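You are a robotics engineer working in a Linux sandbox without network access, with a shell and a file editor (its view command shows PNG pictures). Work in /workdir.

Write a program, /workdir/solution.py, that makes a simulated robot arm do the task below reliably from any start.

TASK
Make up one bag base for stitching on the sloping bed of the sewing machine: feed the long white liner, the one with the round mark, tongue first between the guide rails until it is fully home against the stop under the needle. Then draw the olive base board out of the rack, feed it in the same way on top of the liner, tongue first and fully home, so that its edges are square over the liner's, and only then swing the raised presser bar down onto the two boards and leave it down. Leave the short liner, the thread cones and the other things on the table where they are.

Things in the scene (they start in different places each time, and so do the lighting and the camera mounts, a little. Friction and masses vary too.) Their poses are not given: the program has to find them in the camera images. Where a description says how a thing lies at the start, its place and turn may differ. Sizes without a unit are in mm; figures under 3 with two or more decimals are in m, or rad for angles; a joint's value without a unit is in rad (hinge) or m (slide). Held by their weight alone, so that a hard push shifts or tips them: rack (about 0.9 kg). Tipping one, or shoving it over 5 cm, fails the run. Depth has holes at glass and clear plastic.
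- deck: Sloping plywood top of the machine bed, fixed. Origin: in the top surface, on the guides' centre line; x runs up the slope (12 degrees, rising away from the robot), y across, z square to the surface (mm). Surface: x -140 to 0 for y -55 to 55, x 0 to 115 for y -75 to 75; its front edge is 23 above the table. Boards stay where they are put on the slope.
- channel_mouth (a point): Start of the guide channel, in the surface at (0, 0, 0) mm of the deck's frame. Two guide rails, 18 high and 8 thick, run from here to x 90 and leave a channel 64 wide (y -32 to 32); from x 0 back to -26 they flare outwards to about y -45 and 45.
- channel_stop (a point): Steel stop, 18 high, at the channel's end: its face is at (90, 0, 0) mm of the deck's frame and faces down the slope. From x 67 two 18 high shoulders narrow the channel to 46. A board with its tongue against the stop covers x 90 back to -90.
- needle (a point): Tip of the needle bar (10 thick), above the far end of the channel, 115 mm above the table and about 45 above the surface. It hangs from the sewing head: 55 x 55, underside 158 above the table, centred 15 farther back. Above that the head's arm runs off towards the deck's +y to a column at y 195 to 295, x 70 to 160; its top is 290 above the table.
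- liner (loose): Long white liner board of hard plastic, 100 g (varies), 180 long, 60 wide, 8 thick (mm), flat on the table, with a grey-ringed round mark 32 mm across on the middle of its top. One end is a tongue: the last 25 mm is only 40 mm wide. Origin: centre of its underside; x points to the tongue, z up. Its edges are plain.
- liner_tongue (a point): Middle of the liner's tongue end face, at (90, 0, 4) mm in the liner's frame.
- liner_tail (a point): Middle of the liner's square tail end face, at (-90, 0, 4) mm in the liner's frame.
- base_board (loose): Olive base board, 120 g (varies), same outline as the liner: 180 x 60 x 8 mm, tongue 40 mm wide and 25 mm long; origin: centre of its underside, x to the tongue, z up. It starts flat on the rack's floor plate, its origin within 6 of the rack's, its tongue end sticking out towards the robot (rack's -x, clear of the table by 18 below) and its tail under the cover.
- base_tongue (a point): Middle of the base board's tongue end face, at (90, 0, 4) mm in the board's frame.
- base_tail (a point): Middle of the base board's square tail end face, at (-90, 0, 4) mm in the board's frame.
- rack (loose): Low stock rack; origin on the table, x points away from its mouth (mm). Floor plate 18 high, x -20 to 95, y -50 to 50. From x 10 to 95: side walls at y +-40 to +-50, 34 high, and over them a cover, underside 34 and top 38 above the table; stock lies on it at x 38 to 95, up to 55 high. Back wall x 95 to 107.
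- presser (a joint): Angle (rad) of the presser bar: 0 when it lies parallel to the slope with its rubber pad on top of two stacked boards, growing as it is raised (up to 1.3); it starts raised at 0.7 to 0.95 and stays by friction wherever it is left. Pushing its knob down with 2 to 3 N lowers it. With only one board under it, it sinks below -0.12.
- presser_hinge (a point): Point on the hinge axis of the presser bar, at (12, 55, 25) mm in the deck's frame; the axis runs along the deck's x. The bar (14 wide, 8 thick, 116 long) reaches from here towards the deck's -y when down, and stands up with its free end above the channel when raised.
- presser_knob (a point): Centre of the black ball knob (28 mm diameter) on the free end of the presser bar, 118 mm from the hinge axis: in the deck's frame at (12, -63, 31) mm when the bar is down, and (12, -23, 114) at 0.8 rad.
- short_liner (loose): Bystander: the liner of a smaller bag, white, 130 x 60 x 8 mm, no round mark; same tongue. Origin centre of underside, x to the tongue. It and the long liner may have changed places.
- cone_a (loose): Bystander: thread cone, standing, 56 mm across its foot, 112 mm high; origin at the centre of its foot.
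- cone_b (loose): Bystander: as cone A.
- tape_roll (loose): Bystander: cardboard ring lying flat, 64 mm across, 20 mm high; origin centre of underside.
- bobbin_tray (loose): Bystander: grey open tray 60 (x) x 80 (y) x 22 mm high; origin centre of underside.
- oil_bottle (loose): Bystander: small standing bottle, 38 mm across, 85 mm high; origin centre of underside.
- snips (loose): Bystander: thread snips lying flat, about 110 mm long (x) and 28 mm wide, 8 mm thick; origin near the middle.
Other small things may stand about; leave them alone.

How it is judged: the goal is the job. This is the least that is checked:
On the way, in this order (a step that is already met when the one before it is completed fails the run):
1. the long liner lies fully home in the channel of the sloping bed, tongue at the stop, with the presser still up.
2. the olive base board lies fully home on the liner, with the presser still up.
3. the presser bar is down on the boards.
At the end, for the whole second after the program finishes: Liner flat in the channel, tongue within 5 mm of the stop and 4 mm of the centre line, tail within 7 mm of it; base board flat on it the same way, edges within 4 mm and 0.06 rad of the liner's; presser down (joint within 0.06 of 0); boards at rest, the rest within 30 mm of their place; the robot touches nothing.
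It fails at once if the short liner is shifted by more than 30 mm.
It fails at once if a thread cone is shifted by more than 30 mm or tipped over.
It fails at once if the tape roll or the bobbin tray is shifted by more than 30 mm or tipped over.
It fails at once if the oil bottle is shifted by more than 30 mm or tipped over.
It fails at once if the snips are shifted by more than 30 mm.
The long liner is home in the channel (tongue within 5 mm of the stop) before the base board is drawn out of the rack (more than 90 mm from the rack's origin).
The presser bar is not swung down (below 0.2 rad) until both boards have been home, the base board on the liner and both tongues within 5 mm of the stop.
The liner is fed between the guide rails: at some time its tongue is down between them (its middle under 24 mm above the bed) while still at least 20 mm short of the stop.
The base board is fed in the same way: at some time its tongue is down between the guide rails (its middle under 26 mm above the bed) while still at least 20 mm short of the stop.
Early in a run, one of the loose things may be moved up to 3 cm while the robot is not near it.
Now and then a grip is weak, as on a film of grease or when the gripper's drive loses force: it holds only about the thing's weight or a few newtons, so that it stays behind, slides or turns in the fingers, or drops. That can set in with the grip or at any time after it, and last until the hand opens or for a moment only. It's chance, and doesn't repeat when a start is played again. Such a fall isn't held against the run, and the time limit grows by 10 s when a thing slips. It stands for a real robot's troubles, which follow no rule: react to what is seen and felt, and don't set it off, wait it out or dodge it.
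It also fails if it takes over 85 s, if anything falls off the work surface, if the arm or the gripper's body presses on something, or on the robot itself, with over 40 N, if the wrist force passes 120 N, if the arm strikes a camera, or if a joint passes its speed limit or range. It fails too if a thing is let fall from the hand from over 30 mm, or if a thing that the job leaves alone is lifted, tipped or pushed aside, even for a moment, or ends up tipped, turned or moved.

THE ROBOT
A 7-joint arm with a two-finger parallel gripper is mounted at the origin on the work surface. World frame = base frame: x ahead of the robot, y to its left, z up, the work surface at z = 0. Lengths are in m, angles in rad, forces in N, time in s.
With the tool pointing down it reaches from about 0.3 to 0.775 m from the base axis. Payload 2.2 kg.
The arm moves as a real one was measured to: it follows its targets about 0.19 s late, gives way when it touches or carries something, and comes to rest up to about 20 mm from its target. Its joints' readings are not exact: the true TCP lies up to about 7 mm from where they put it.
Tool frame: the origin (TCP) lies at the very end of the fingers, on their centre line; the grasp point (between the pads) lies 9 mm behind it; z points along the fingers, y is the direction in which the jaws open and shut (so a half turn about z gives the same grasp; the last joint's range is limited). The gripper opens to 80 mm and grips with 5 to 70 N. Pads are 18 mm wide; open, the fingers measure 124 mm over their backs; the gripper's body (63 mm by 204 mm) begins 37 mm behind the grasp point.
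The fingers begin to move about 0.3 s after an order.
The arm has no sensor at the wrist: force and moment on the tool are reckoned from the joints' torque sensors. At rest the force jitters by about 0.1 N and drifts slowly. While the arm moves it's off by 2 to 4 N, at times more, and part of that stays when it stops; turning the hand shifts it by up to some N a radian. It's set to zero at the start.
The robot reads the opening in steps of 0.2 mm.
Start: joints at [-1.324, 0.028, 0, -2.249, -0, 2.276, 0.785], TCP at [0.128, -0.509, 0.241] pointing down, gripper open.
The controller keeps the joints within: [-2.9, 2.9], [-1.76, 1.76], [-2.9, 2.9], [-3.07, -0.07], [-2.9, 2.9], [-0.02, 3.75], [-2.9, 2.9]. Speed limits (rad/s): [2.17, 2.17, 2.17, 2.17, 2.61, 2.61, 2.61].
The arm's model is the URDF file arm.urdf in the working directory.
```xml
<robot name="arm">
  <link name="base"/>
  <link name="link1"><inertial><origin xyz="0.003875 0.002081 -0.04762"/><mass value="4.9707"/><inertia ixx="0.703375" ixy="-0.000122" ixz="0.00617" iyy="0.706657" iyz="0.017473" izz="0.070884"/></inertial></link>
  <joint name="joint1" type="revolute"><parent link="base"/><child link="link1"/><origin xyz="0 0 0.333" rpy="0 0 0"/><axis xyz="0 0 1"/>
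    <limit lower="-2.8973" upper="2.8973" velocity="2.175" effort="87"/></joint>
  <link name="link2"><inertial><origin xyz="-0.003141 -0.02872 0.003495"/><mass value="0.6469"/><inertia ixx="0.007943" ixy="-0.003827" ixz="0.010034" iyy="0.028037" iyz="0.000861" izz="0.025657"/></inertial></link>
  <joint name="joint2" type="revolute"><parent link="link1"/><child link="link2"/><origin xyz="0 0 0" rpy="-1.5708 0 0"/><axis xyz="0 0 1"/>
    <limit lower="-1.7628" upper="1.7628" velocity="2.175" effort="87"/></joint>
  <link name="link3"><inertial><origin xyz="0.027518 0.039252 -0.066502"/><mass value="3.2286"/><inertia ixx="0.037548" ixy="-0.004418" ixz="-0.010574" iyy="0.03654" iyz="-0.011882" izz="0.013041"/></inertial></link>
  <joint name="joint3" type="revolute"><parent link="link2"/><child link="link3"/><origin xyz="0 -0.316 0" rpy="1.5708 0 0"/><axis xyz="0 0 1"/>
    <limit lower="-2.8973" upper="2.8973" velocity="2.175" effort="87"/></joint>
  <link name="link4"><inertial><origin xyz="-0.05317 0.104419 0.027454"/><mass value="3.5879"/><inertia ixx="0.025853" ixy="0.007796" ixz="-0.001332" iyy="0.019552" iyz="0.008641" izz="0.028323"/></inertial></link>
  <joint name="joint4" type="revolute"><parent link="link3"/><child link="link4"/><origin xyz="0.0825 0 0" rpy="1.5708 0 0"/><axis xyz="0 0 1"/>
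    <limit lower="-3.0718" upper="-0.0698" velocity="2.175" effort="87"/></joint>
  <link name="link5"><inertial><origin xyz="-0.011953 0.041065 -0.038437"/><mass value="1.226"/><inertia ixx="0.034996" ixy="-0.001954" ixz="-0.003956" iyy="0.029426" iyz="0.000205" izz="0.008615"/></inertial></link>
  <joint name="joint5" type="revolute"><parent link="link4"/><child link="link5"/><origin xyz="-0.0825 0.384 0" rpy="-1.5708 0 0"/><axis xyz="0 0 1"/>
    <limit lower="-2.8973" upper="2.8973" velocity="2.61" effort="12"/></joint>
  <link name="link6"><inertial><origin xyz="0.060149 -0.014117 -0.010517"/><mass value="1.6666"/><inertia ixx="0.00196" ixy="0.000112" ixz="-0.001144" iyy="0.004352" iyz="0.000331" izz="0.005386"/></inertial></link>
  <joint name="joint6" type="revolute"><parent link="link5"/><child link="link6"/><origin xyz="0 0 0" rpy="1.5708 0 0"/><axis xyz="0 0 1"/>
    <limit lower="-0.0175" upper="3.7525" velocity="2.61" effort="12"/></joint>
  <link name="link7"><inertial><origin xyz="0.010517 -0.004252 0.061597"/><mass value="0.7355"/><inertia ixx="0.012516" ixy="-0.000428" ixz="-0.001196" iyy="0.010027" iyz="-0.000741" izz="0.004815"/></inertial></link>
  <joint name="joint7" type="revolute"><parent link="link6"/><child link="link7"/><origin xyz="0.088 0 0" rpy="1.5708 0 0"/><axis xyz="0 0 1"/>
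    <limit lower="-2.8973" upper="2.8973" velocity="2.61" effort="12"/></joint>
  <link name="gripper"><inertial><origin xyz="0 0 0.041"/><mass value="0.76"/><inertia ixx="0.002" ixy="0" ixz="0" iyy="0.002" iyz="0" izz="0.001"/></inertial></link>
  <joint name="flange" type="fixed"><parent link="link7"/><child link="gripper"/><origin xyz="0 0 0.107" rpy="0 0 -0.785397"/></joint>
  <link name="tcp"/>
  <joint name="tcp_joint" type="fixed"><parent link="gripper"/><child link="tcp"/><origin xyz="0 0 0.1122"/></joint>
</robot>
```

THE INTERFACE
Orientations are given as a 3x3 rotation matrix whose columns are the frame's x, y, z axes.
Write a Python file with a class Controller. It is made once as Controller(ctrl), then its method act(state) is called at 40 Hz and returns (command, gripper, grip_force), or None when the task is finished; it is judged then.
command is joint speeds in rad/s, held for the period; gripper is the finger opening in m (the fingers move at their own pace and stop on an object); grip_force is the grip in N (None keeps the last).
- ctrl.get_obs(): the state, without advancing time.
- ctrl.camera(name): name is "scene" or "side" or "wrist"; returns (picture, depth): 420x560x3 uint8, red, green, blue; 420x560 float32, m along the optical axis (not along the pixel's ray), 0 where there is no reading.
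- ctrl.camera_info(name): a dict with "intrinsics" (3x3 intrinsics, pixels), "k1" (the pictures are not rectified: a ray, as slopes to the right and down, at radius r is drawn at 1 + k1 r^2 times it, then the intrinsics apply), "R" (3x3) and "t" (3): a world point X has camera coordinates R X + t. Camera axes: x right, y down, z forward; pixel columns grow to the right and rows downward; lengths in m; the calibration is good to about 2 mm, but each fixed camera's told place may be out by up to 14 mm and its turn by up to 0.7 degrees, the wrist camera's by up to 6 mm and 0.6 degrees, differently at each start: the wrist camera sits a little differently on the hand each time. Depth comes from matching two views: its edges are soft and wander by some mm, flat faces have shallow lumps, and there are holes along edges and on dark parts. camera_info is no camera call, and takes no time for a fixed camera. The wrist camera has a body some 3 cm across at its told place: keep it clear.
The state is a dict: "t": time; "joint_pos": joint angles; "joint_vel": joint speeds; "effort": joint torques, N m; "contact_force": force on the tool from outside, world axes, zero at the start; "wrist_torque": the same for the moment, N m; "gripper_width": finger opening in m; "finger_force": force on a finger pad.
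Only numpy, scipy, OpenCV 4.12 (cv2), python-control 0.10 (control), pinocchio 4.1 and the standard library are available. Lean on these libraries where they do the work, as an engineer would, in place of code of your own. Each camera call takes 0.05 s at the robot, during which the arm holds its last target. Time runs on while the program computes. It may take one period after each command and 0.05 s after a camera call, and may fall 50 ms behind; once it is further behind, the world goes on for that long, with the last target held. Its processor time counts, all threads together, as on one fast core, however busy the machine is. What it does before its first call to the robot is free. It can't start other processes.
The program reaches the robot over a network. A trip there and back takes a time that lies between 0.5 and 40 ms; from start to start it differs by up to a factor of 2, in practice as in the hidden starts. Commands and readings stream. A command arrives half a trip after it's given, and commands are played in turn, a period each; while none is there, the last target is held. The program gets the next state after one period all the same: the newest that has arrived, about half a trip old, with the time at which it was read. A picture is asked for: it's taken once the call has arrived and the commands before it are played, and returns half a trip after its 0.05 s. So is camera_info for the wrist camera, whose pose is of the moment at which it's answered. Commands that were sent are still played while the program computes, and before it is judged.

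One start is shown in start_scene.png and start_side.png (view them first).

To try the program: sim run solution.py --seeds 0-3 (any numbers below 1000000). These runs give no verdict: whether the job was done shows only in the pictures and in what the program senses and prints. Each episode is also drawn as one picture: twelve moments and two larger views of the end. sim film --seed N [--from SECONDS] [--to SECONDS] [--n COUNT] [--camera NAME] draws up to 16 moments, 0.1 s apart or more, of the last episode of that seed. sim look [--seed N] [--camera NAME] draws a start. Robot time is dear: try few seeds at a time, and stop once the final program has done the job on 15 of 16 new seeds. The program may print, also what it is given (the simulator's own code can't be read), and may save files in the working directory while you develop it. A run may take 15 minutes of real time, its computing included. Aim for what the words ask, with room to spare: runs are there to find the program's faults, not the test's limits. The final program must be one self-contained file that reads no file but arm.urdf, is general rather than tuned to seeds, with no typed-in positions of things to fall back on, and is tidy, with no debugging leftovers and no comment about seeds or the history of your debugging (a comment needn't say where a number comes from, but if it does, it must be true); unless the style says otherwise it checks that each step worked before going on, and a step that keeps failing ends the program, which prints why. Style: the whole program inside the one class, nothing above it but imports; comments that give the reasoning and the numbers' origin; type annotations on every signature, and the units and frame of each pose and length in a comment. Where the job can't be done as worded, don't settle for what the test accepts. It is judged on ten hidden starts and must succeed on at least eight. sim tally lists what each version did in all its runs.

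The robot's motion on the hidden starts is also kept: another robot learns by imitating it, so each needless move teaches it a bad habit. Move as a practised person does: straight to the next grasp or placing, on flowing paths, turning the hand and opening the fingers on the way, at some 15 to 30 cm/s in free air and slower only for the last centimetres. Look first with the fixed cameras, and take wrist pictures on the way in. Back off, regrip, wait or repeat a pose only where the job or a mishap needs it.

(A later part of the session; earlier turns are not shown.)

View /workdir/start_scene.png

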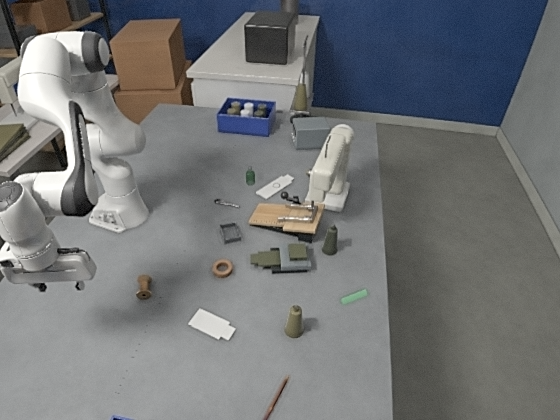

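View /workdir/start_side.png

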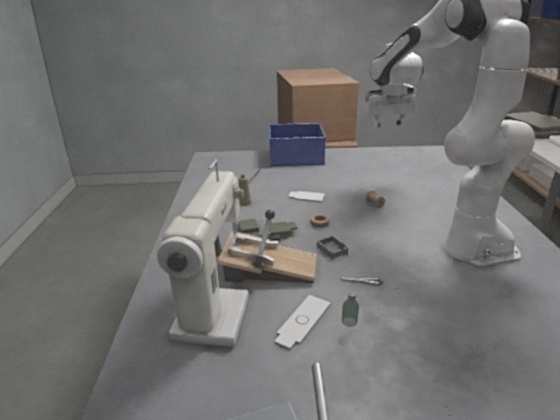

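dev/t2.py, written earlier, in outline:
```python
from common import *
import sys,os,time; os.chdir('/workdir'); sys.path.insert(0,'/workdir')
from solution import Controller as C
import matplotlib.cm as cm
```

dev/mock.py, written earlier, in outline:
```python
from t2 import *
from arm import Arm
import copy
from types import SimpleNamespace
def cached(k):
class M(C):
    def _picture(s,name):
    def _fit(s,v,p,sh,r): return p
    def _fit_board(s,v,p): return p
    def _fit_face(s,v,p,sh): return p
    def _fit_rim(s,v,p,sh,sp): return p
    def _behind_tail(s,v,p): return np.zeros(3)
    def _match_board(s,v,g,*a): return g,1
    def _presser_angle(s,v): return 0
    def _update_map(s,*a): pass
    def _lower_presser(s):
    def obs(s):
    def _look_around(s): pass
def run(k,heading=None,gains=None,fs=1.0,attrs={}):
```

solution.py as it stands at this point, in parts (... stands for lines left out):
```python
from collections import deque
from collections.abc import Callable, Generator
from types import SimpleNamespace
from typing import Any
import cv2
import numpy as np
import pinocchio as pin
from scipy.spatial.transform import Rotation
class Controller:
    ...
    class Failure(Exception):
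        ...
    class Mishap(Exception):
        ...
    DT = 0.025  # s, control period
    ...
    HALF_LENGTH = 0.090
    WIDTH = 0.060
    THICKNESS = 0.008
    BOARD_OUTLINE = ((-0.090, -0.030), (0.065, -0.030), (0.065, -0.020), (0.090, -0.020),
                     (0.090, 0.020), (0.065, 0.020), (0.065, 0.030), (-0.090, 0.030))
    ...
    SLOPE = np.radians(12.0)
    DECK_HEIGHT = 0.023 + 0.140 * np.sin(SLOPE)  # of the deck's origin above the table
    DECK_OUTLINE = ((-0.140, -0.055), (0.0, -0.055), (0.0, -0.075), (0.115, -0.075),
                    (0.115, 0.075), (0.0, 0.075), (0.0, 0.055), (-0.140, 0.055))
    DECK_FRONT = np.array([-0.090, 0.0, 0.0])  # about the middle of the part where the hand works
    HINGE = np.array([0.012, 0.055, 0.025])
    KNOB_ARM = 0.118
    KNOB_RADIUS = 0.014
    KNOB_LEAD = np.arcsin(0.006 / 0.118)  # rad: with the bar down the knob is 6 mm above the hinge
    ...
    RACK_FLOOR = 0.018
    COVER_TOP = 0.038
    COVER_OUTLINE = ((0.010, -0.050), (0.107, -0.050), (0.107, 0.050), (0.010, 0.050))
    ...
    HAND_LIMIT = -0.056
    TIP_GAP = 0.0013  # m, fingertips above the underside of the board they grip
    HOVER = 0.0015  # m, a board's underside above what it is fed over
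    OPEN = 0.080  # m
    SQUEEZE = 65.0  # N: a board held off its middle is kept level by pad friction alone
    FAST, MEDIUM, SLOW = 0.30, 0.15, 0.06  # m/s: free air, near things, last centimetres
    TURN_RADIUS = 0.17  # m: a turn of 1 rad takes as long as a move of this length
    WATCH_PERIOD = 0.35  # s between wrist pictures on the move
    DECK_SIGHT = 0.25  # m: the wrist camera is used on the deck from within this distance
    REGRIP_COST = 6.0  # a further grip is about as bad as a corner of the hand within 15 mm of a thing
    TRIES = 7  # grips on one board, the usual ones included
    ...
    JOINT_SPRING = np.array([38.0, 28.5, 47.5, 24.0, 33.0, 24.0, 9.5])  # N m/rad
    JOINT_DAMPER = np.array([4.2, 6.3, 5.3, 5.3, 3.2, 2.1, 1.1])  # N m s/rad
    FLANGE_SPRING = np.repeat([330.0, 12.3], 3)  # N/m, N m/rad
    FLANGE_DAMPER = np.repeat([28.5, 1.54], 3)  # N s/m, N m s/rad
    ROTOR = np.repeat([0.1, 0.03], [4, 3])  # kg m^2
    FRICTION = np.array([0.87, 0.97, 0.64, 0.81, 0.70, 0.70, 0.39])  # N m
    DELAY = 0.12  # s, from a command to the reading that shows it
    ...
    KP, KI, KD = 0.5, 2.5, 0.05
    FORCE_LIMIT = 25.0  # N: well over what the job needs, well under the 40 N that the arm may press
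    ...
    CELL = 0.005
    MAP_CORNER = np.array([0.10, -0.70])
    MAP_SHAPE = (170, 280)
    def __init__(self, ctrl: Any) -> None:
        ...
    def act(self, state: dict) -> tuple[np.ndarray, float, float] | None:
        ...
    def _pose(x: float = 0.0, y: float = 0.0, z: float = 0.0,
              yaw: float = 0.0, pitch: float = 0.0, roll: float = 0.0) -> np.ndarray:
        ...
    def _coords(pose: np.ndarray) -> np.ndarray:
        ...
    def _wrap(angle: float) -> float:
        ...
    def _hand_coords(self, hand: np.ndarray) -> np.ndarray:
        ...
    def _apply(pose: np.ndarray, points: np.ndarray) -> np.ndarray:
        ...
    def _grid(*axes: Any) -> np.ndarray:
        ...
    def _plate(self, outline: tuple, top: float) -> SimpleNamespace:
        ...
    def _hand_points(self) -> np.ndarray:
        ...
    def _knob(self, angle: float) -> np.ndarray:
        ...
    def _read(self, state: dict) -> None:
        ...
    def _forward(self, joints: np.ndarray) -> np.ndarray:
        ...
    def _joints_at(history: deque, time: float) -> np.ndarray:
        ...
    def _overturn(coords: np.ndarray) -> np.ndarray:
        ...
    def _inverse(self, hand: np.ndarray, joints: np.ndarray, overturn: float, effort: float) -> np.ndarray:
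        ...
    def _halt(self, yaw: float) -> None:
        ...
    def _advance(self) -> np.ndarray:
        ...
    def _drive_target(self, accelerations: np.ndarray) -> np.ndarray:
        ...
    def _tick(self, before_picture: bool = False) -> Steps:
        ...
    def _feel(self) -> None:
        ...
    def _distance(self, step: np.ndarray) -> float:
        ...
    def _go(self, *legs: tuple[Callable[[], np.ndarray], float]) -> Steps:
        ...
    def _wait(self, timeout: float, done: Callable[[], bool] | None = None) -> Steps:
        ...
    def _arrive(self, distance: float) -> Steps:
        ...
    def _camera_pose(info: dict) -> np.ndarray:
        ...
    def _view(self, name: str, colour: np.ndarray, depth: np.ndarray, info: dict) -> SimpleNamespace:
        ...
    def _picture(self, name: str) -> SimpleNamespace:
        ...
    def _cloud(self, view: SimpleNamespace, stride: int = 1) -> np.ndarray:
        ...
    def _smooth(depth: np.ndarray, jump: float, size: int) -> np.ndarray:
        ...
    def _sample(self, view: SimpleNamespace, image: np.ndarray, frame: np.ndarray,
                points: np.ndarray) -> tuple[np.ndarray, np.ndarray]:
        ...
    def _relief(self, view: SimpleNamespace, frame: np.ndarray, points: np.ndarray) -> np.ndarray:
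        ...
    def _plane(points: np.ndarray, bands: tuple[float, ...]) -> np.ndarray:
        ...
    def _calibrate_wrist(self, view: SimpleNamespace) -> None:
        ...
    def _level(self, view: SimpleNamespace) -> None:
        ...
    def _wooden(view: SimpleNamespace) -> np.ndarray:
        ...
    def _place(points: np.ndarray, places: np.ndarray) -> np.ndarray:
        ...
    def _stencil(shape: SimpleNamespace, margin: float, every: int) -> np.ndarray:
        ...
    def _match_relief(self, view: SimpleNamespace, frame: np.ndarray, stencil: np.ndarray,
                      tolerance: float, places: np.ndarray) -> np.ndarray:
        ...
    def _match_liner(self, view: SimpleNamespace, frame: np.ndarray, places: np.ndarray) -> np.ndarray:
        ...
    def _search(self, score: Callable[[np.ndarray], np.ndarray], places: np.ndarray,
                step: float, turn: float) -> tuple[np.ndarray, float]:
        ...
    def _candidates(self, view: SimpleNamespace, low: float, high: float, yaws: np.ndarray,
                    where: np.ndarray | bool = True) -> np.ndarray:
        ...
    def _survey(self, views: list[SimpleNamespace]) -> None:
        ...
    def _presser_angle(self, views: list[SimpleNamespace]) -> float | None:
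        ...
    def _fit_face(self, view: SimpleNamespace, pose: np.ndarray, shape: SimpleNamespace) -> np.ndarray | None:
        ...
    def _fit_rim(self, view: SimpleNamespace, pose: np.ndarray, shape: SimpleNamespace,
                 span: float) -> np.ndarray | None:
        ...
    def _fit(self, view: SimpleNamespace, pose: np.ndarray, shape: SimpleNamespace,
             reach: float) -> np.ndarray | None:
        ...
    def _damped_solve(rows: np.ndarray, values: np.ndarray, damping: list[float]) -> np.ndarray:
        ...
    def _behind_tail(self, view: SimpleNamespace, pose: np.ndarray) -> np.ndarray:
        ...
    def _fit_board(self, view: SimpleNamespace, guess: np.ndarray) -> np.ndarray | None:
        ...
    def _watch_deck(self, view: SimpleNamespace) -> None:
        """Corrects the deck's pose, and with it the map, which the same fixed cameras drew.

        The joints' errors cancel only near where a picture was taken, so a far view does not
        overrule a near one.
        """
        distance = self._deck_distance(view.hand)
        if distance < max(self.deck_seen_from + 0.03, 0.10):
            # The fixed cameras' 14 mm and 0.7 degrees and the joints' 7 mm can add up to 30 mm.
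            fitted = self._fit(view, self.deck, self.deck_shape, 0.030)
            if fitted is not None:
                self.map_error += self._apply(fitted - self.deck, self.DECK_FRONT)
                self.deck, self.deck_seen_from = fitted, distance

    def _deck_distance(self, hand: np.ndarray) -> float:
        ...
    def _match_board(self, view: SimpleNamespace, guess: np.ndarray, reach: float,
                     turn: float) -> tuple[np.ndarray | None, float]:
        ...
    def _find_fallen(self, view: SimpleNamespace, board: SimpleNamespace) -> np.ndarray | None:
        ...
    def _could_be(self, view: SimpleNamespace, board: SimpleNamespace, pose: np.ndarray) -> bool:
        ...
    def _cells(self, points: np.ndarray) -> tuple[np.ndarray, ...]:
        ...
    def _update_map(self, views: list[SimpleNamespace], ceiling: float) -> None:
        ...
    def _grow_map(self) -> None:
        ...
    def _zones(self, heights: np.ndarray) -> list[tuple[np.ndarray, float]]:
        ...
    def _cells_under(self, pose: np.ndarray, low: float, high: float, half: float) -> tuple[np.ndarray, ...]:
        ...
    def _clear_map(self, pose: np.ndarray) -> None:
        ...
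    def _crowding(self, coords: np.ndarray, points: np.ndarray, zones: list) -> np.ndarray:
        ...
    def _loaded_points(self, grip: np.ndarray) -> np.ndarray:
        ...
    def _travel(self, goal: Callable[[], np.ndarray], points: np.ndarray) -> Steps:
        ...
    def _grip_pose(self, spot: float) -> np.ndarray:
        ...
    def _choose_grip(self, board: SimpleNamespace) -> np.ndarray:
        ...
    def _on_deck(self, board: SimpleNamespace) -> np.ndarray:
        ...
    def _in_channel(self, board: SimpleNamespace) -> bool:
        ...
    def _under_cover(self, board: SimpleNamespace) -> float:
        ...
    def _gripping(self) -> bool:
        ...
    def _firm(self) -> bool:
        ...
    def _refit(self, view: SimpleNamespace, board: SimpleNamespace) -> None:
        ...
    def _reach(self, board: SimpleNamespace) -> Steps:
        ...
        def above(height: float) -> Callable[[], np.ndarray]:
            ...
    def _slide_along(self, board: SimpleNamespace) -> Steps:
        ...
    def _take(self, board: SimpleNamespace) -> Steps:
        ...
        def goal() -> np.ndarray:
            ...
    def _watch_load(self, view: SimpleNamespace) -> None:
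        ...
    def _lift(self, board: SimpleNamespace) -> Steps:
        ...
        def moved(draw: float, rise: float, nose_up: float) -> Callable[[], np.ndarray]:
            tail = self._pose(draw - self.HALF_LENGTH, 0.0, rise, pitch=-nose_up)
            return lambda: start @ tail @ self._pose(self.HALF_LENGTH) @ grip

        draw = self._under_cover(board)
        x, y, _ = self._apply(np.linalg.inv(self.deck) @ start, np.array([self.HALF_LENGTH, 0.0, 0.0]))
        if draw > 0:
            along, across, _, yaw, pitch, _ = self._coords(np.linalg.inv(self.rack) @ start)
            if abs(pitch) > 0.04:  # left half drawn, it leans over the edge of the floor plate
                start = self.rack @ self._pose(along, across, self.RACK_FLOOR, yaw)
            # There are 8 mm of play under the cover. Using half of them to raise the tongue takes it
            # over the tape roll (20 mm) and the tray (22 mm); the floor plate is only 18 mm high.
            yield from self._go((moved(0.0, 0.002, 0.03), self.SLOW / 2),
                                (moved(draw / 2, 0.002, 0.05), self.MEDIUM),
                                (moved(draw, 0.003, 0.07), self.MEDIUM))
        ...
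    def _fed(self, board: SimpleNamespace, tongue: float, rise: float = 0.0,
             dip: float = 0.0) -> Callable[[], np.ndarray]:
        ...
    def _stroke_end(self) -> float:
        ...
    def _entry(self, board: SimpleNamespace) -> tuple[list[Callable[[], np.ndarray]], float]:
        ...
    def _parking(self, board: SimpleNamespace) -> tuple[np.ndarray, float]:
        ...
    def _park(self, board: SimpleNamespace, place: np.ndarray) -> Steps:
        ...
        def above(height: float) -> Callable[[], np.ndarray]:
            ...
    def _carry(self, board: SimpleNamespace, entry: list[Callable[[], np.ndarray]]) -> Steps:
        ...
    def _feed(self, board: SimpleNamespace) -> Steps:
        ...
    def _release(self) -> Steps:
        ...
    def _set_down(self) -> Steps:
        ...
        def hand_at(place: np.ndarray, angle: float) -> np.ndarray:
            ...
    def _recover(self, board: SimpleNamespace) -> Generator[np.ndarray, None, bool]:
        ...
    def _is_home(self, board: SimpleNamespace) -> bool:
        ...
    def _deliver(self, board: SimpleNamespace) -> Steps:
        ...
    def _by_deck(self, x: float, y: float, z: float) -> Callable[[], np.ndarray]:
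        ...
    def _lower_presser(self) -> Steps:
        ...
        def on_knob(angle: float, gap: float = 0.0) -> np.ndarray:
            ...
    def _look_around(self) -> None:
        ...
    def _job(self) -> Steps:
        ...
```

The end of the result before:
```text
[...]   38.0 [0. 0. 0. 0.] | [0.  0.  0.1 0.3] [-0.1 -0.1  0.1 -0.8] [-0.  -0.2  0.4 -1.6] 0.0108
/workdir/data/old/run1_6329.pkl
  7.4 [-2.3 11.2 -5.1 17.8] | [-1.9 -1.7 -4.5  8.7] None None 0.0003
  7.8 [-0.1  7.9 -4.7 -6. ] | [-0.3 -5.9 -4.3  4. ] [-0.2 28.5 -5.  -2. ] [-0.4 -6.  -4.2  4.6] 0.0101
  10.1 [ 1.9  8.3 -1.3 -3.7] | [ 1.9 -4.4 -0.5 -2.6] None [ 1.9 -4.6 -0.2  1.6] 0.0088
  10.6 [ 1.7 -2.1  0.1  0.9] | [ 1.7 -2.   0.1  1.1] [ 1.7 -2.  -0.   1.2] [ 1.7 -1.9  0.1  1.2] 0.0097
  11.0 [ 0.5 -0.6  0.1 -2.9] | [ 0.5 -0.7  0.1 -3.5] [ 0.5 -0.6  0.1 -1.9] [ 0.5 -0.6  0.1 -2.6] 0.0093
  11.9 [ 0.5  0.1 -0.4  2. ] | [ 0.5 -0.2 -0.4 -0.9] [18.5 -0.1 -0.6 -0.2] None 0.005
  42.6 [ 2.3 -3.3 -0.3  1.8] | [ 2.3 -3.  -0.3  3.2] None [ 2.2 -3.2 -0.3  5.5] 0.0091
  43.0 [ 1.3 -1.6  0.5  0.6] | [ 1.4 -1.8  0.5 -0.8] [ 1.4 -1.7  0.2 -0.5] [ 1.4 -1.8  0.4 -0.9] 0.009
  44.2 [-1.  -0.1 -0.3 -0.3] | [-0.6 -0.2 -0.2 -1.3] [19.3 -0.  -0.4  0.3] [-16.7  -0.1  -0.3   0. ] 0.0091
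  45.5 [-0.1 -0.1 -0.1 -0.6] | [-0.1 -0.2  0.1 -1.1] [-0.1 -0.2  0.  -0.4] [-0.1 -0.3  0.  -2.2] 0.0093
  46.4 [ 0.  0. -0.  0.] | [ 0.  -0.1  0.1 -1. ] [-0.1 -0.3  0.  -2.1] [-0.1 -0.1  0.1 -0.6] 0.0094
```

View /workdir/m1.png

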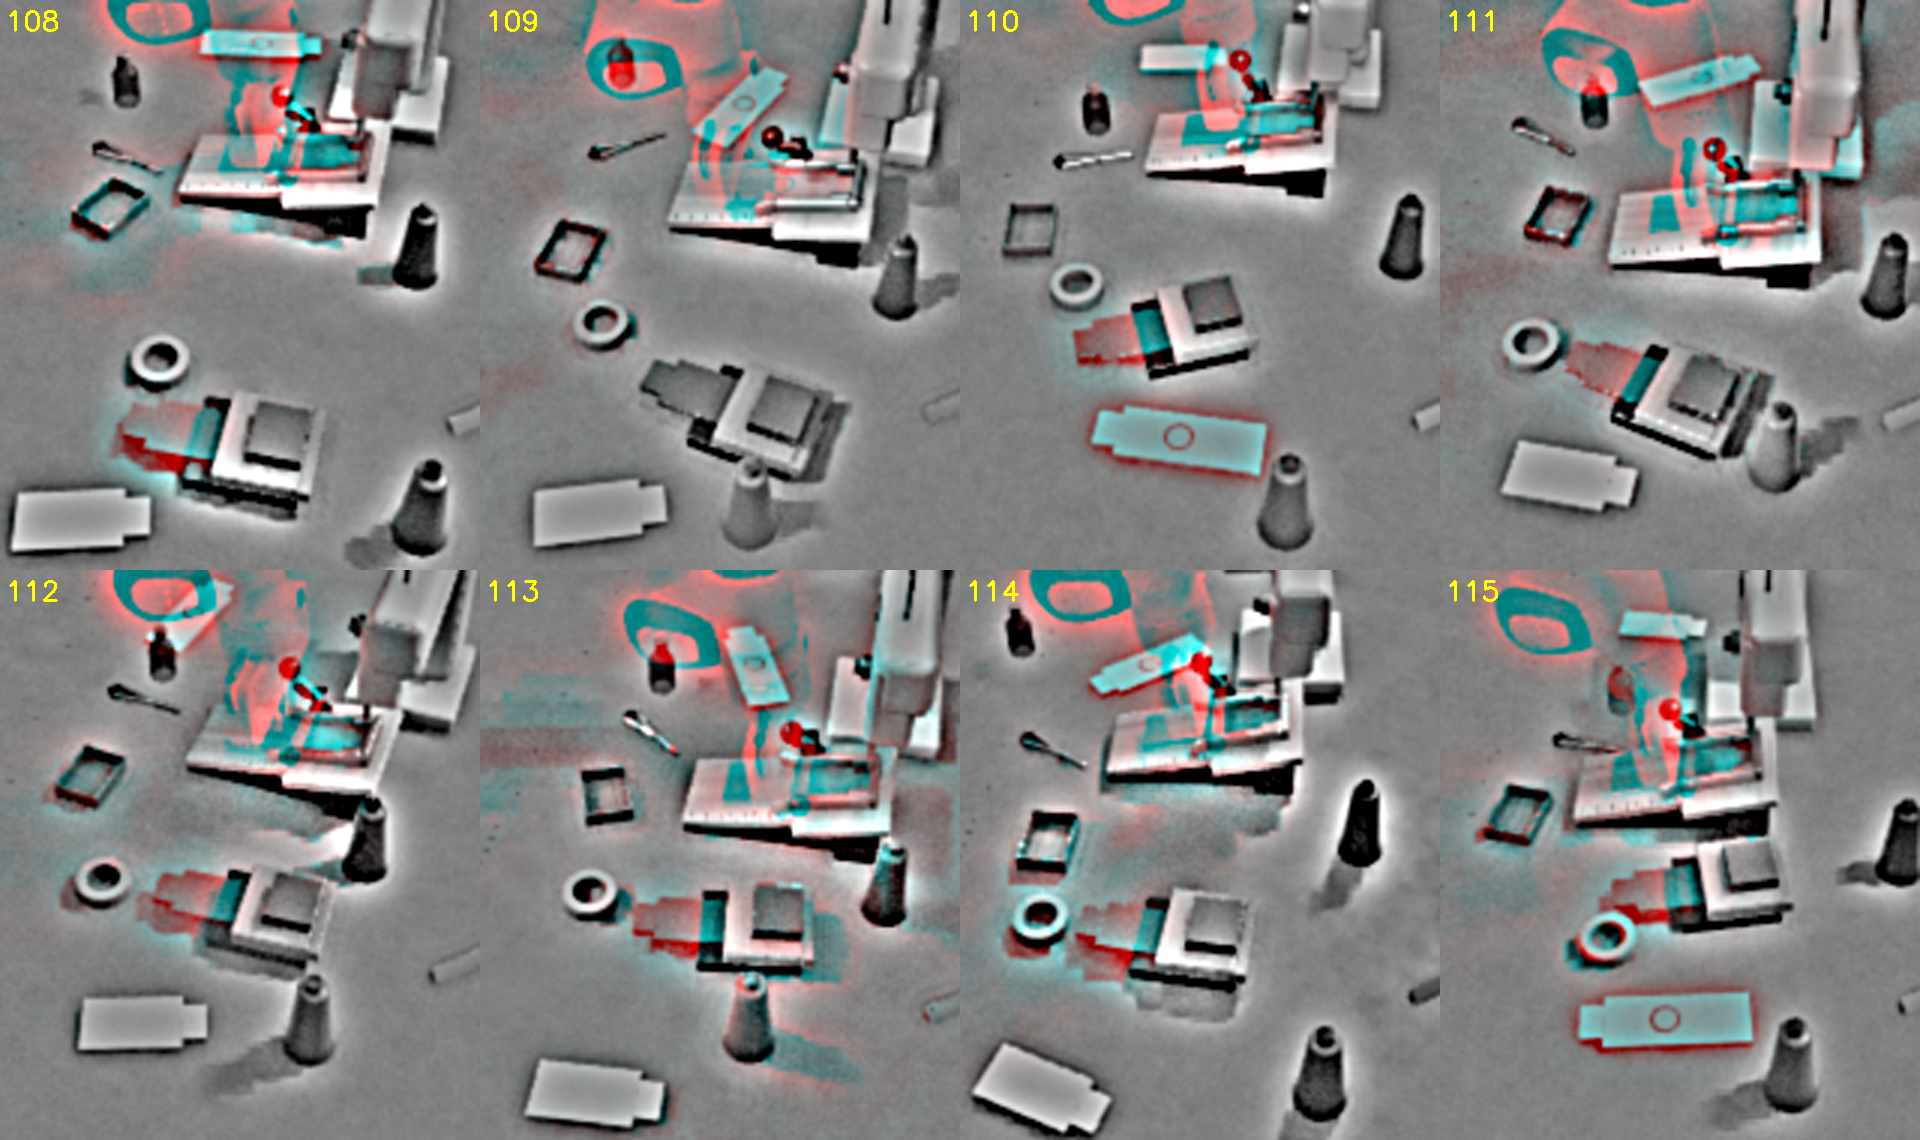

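```bash
cd /workdir && sim film --seed 115 --from 19.6 --to 22.6 --n 16 --camera wrist; sim film --seed 115 --from 10.8 --to 12.3 --n 16 --camera scene
```

```bash
cd /workdir && sleep 1; ls -t pics | head -3
```

```text
picture: /workdir/pics/part_26_115.png
picture: /workdir/pics/part_27_115.png
```

```text
part_27_115.png
part_26_115.png
part_25_109.png
```

View /workdir/pics/part_26_115.png

View /workdir/pics/part_27_115.png

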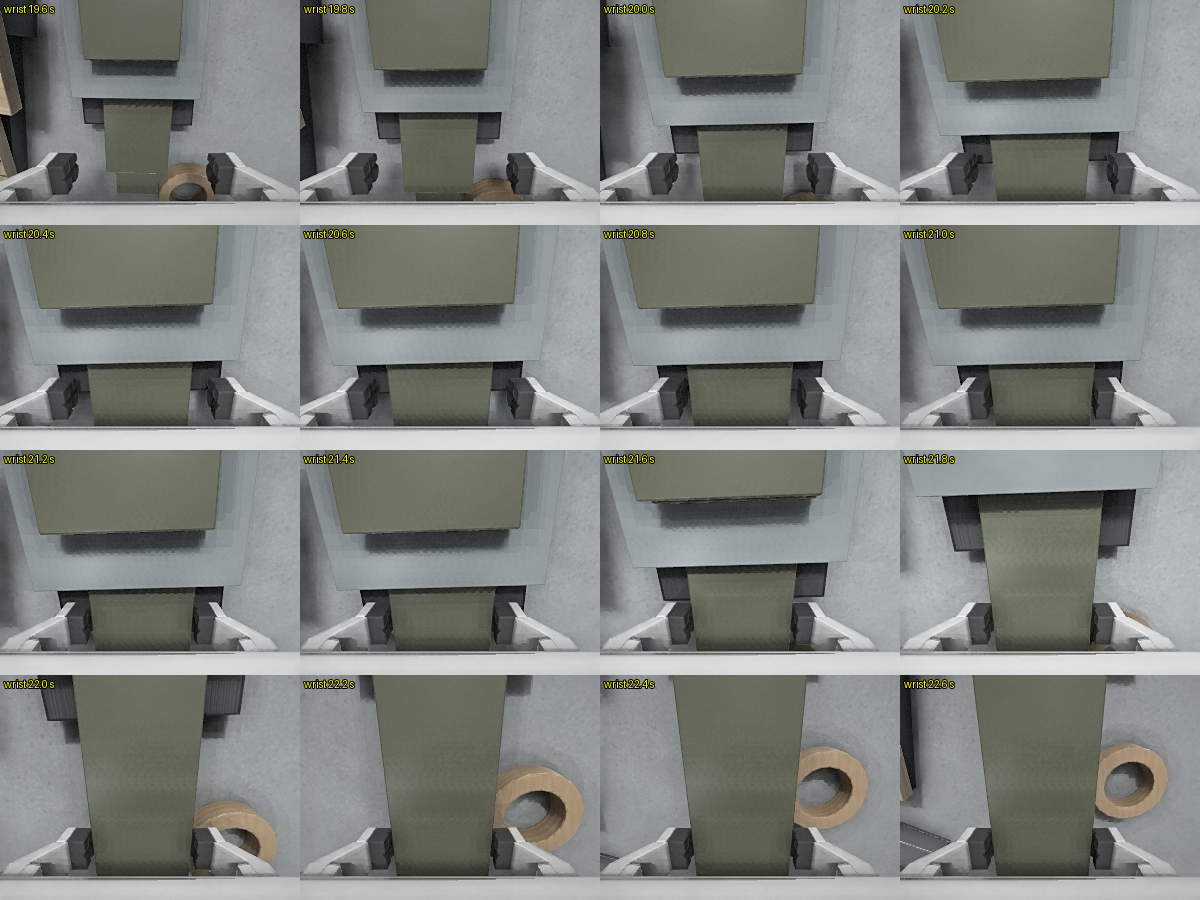

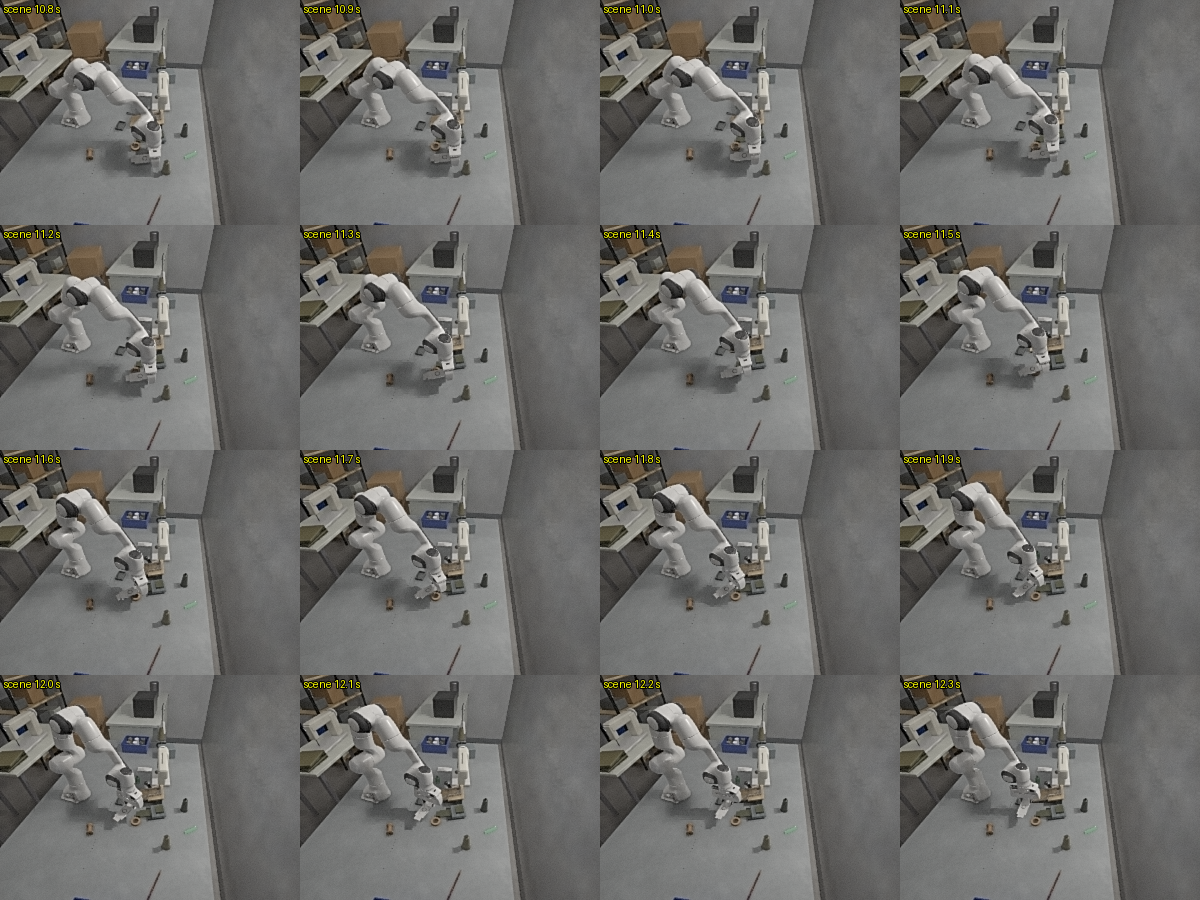

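```bash
cd /workdir && (sim film --seed 115 --from 0 --to 7.5 --n 4 --camera scene; sim film --seed 115 --from 10.5 --to 18 --n 4 --camera scene; sim film --seed 115 --from 21.0 --to 24.0 --n 4 --camera scene) > dev/films2.txt; python3 - <<'E'
import cv2,numpy as np
T=[]
for l in open('/workdir/dev/films2.txt'):
    im=cv2.imread(l.split()[-1])
    for i in range(4):
        t=im[i//2*450:(i//2+1)*450,i%2*600:(i%2+1)*600]
        c=t[270:315,248:298].astype(np.float32);m=(c[...,2]>1.25*c[...,0])&(c[...,2]>1.12*c[...,1])
        ys,xs=np.nonzero(m);print(len(T),m.sum(),(xs.mean().round(2),ys.mean().round(2)) if m.any() else None)
        c=cv2.resize(t[270:315,248:298],None,fx=8,fy=8,interpolation=cv2.INTER_CUBIC);c[:14,:90]=t[:14,:90]
        cv2.line(c,(190,0),(190,360),(0,0,255));cv2.line(c,(0,185),(400,185),(0,0,255));T.append(c)
cv2.imwrite('/workdir/m0.png',np.vstack([np.hstack(T[i:i+4]) for i in range(0,12,4)]))
E
```

View /workdir/m0.png

```text
0 215 (np.float64(23.12), np.float64(22.81))
1 214 (np.float64(23.1), np.float64(22.85))
2 227 (np.float64(22.81), np.float64(22.44))
3 221 (np.float64(23.1), np.float64(22.61))
4 229 (np.float64(22.9), np.float64(22.6))
5 226 (np.float64(22.94), np.float64(22.73))
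6 229 (np.float64(23.11), np.float64(22.62))
7 229 (np.float64(23.03), np.float64(22.62))
8 217 (np.float64(22.65), np.float64(22.86))
9 146 (np.float64(20.65), np.float64(25.32))
10 205 (np.float64(21.01), np.float64(24.16))
11 200 (np.float64(21.2), np.float64(24.02))
```

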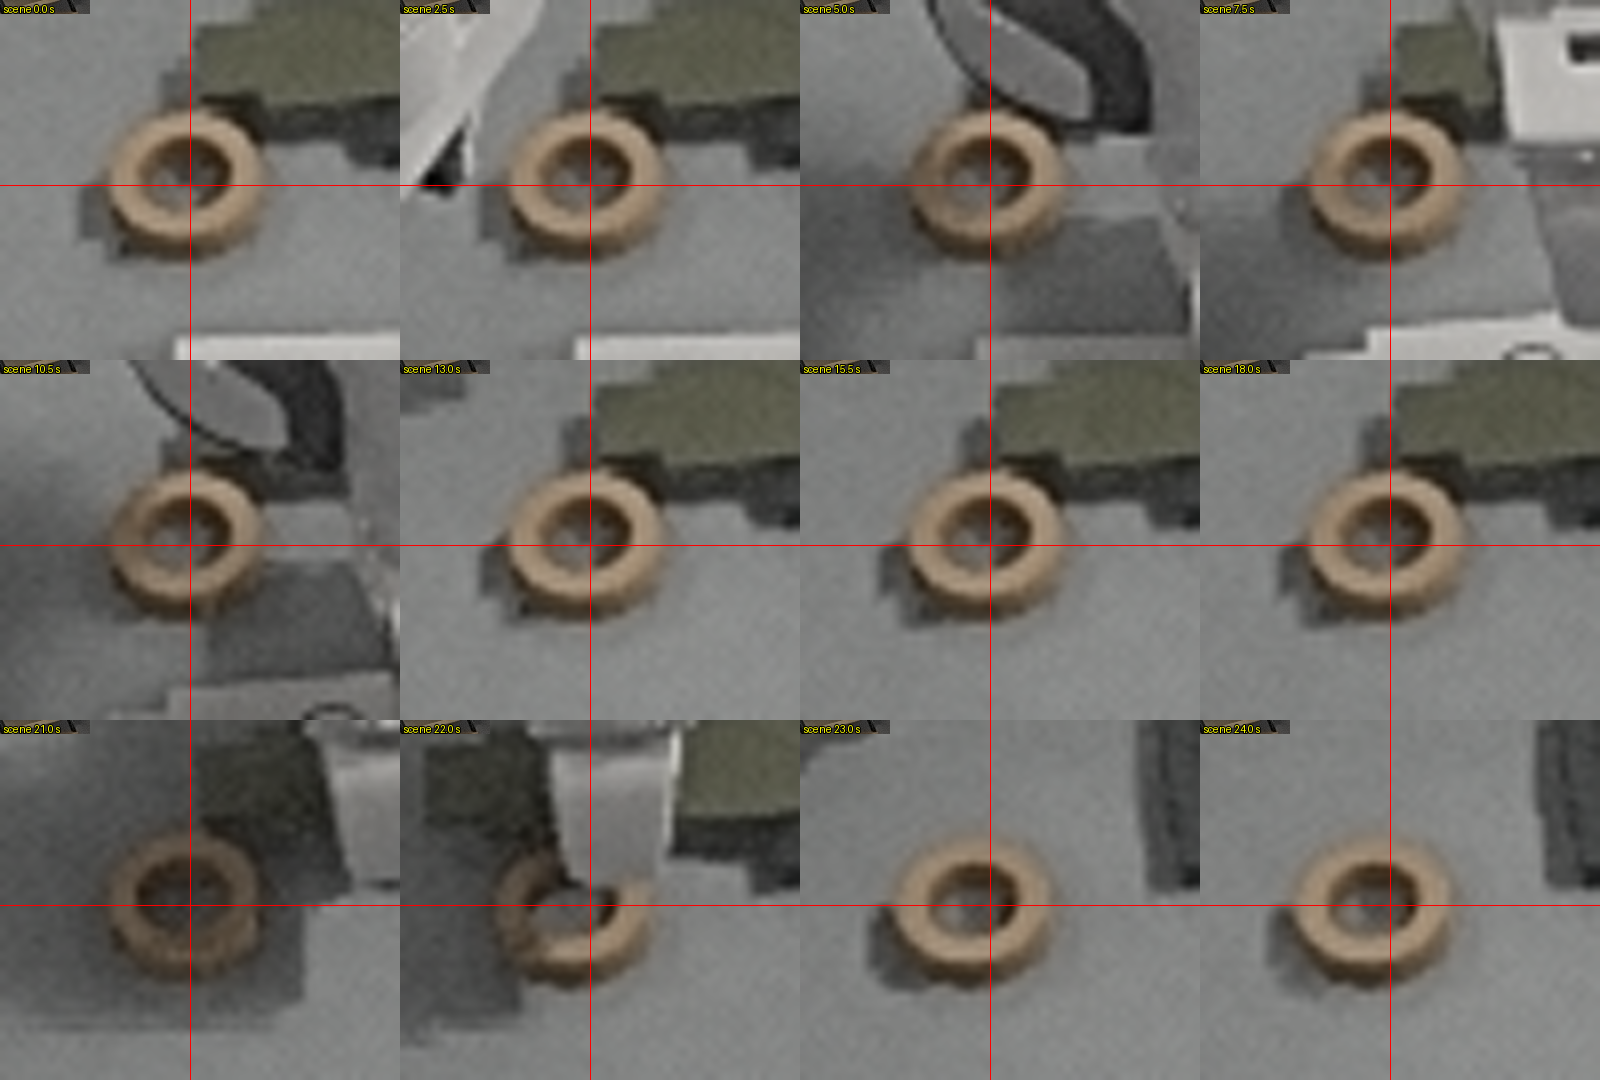

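```bash
cd /workdir/dev; cat > t8.py <<'E'
from t2 import *
import glob
def profile(c,H):
    B0=H[0]@np.linalg.inv(c._grip_pose(0.014));out=[]
    P=np.array([[0.065,0,0],[0.09,0,0],[-0.09,0,0]])
    R=np.array([c._apply(np.linalg.inv(B0)@h@np.linalg.inv(c._grip_pose(0.014)),P) for h in H]);d=R[:,0,0]-0.065
    for x in (0.002,0.005,0.01,0.02,0.04,0.06,0.078):
        i=np.argmax(d>x);tail=R[i,2,2];cover=tail+(R[i,0,2]-tail)*(0.080-d[i])/0.155
        out.append('%d:sh%.1f cov%.1f'%(x*1e3,R[i,0,2]*1e3,cover*1e3))
    return ' | '.join(out)
if __name__=='__main__':
  for f in sys.argv[1:]:
    d=pickle.load(open(f,'rb'));c=C(None);L=d['L'];R=d['attrs']['rack']
    H=[c._forward(l['joint_pos']) for l in L]
    i=[k for k,l in enumerate(L) if l['held'] and np.linalg.norm(H[k][:3,3]-R[:3,3])<0.04][0]
    print(profile(c,H[i:i+100]))
E
python3 t8.py ../data/old/run0_6330.pkl ../data/old/run1_6329.pkl 2>&1 | tail -3
cd /workdir; python3 - <<'E'
s=open('/workdir/solution.py').read()
def rep(a,b):
    global s
    assert s.count(a)==1,(s.count(a),a)
    s=s.replace(a,b)
rep('''            # There are 8 mm of play under the cover. Using half of them to raise the tongue takes it
            # over the tape roll (20 mm) and the tray (22 mm); the floor plate is only 18 mm high.
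            yield from self._go((moved(0.0, 0.002, 0.03), self.SLOW / 2),
                                (moved(draw / 2, 0.002, 0.05), self.MEDIUM),
''','''            # The floor plate is only 18 mm high, and the tape roll (20 mm) or the tray (22 mm) may
            # stand right before the tongue. So raise that first, within the 8 mm of play under the cover.
            yield from self._go((moved(0.0, 0.002, 0.045), self.SLOW))
            yield from self._arrive(0.003)
            yield from self._go((moved(draw / 2, 0.002, 0.06), self.MEDIUM),
''')
rep('''            if fitted is not None:
                self.map_error''','''            # A fit that turns the deck by more than any survey is out has caught the wrong edges.
            if fitted is not None and abs(self._coords(np.linalg.inv(self.deck) @ fitted)[3]) < 0.1:
                self.map_error''')
open('/workdir/solution.py','w').write(s)
E
cd dev; OMP_NUM_THREADS=1 python3 - <<'E'
import sys;sys.path.insert(0,'/workdir/dev')
from mock import *
from t8 import profile
for k in (3,11,5):
    c,L=run(k);H=[c._pose(*r[15:21]) for r in L]
    i=[j for j,r in enumerate(L) if r[28] and np.linalg.norm(r[15:18]-c.rack[:3,3])<0.04][0]
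    print(profile(c,H[i:i+100]))
E
```

```text
    d=pickle.load(open(f,'rb'));c=C(None);L=d['L'];R=d['attrs']['rack']
                  ~~~~^^^^^^^^
FileNotFoundError: [Errno 2] No such file or directory: '../data/old/run0_6330.pkl'
At 11.0 s the liner is home: -0.0 mm from the stop, +0.0 mm from the centre line.
At 28.2 s the base board is home: -0.0 mm from the stop, +0.0 mm from the centre line.
Done after 32.4 s: both boards are home and the presser is down.
2:sh7.4 cov3.8 | 5:sh7.6 cov3.3 | 10:sh7.6 cov3.3 | 20:sh8.1 cov3.0 | 40:sh9.6 cov3.0 | 60:sh10.8 cov2.6 | 78:sh11.9 cov1.5
At 14.3 s the liner is home: -0.0 mm from the stop, -0.0 mm from the centre line.
At 31.5 s the base board is home: -0.0 mm from the stop, -0.0 mm from the centre line.
Done after 35.4 s: both boards are home and the presser is down.
2:sh7.9 cov4.4 | 5:sh7.6 cov3.9 | 10:sh7.0 cov2.7 | 20:sh7.3 cov2.0 | 40:sh8.6 cov1.9 | 60:sh11.0 cov2.8 | 78:sh12.1 cov2.4
At 11.0 s the liner is home: -0.0 mm from the stop, -0.0 mm from the centre line.
At 24.6 s the base board is home: -0.0 mm from the stop, -0.0 mm from the centre line.
Done after 28.8 s: both boards are home and the presser is down.
2:sh7.9 cov4.0 | 5:sh7.9 cov4.0 | 10:sh8.0 cov3.9 | 20:sh8.7 cov3.7 | 40:sh9.7 cov3.2 | 60:sh10.5 cov2.1 | 78:sh11.5 cov1.5
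```

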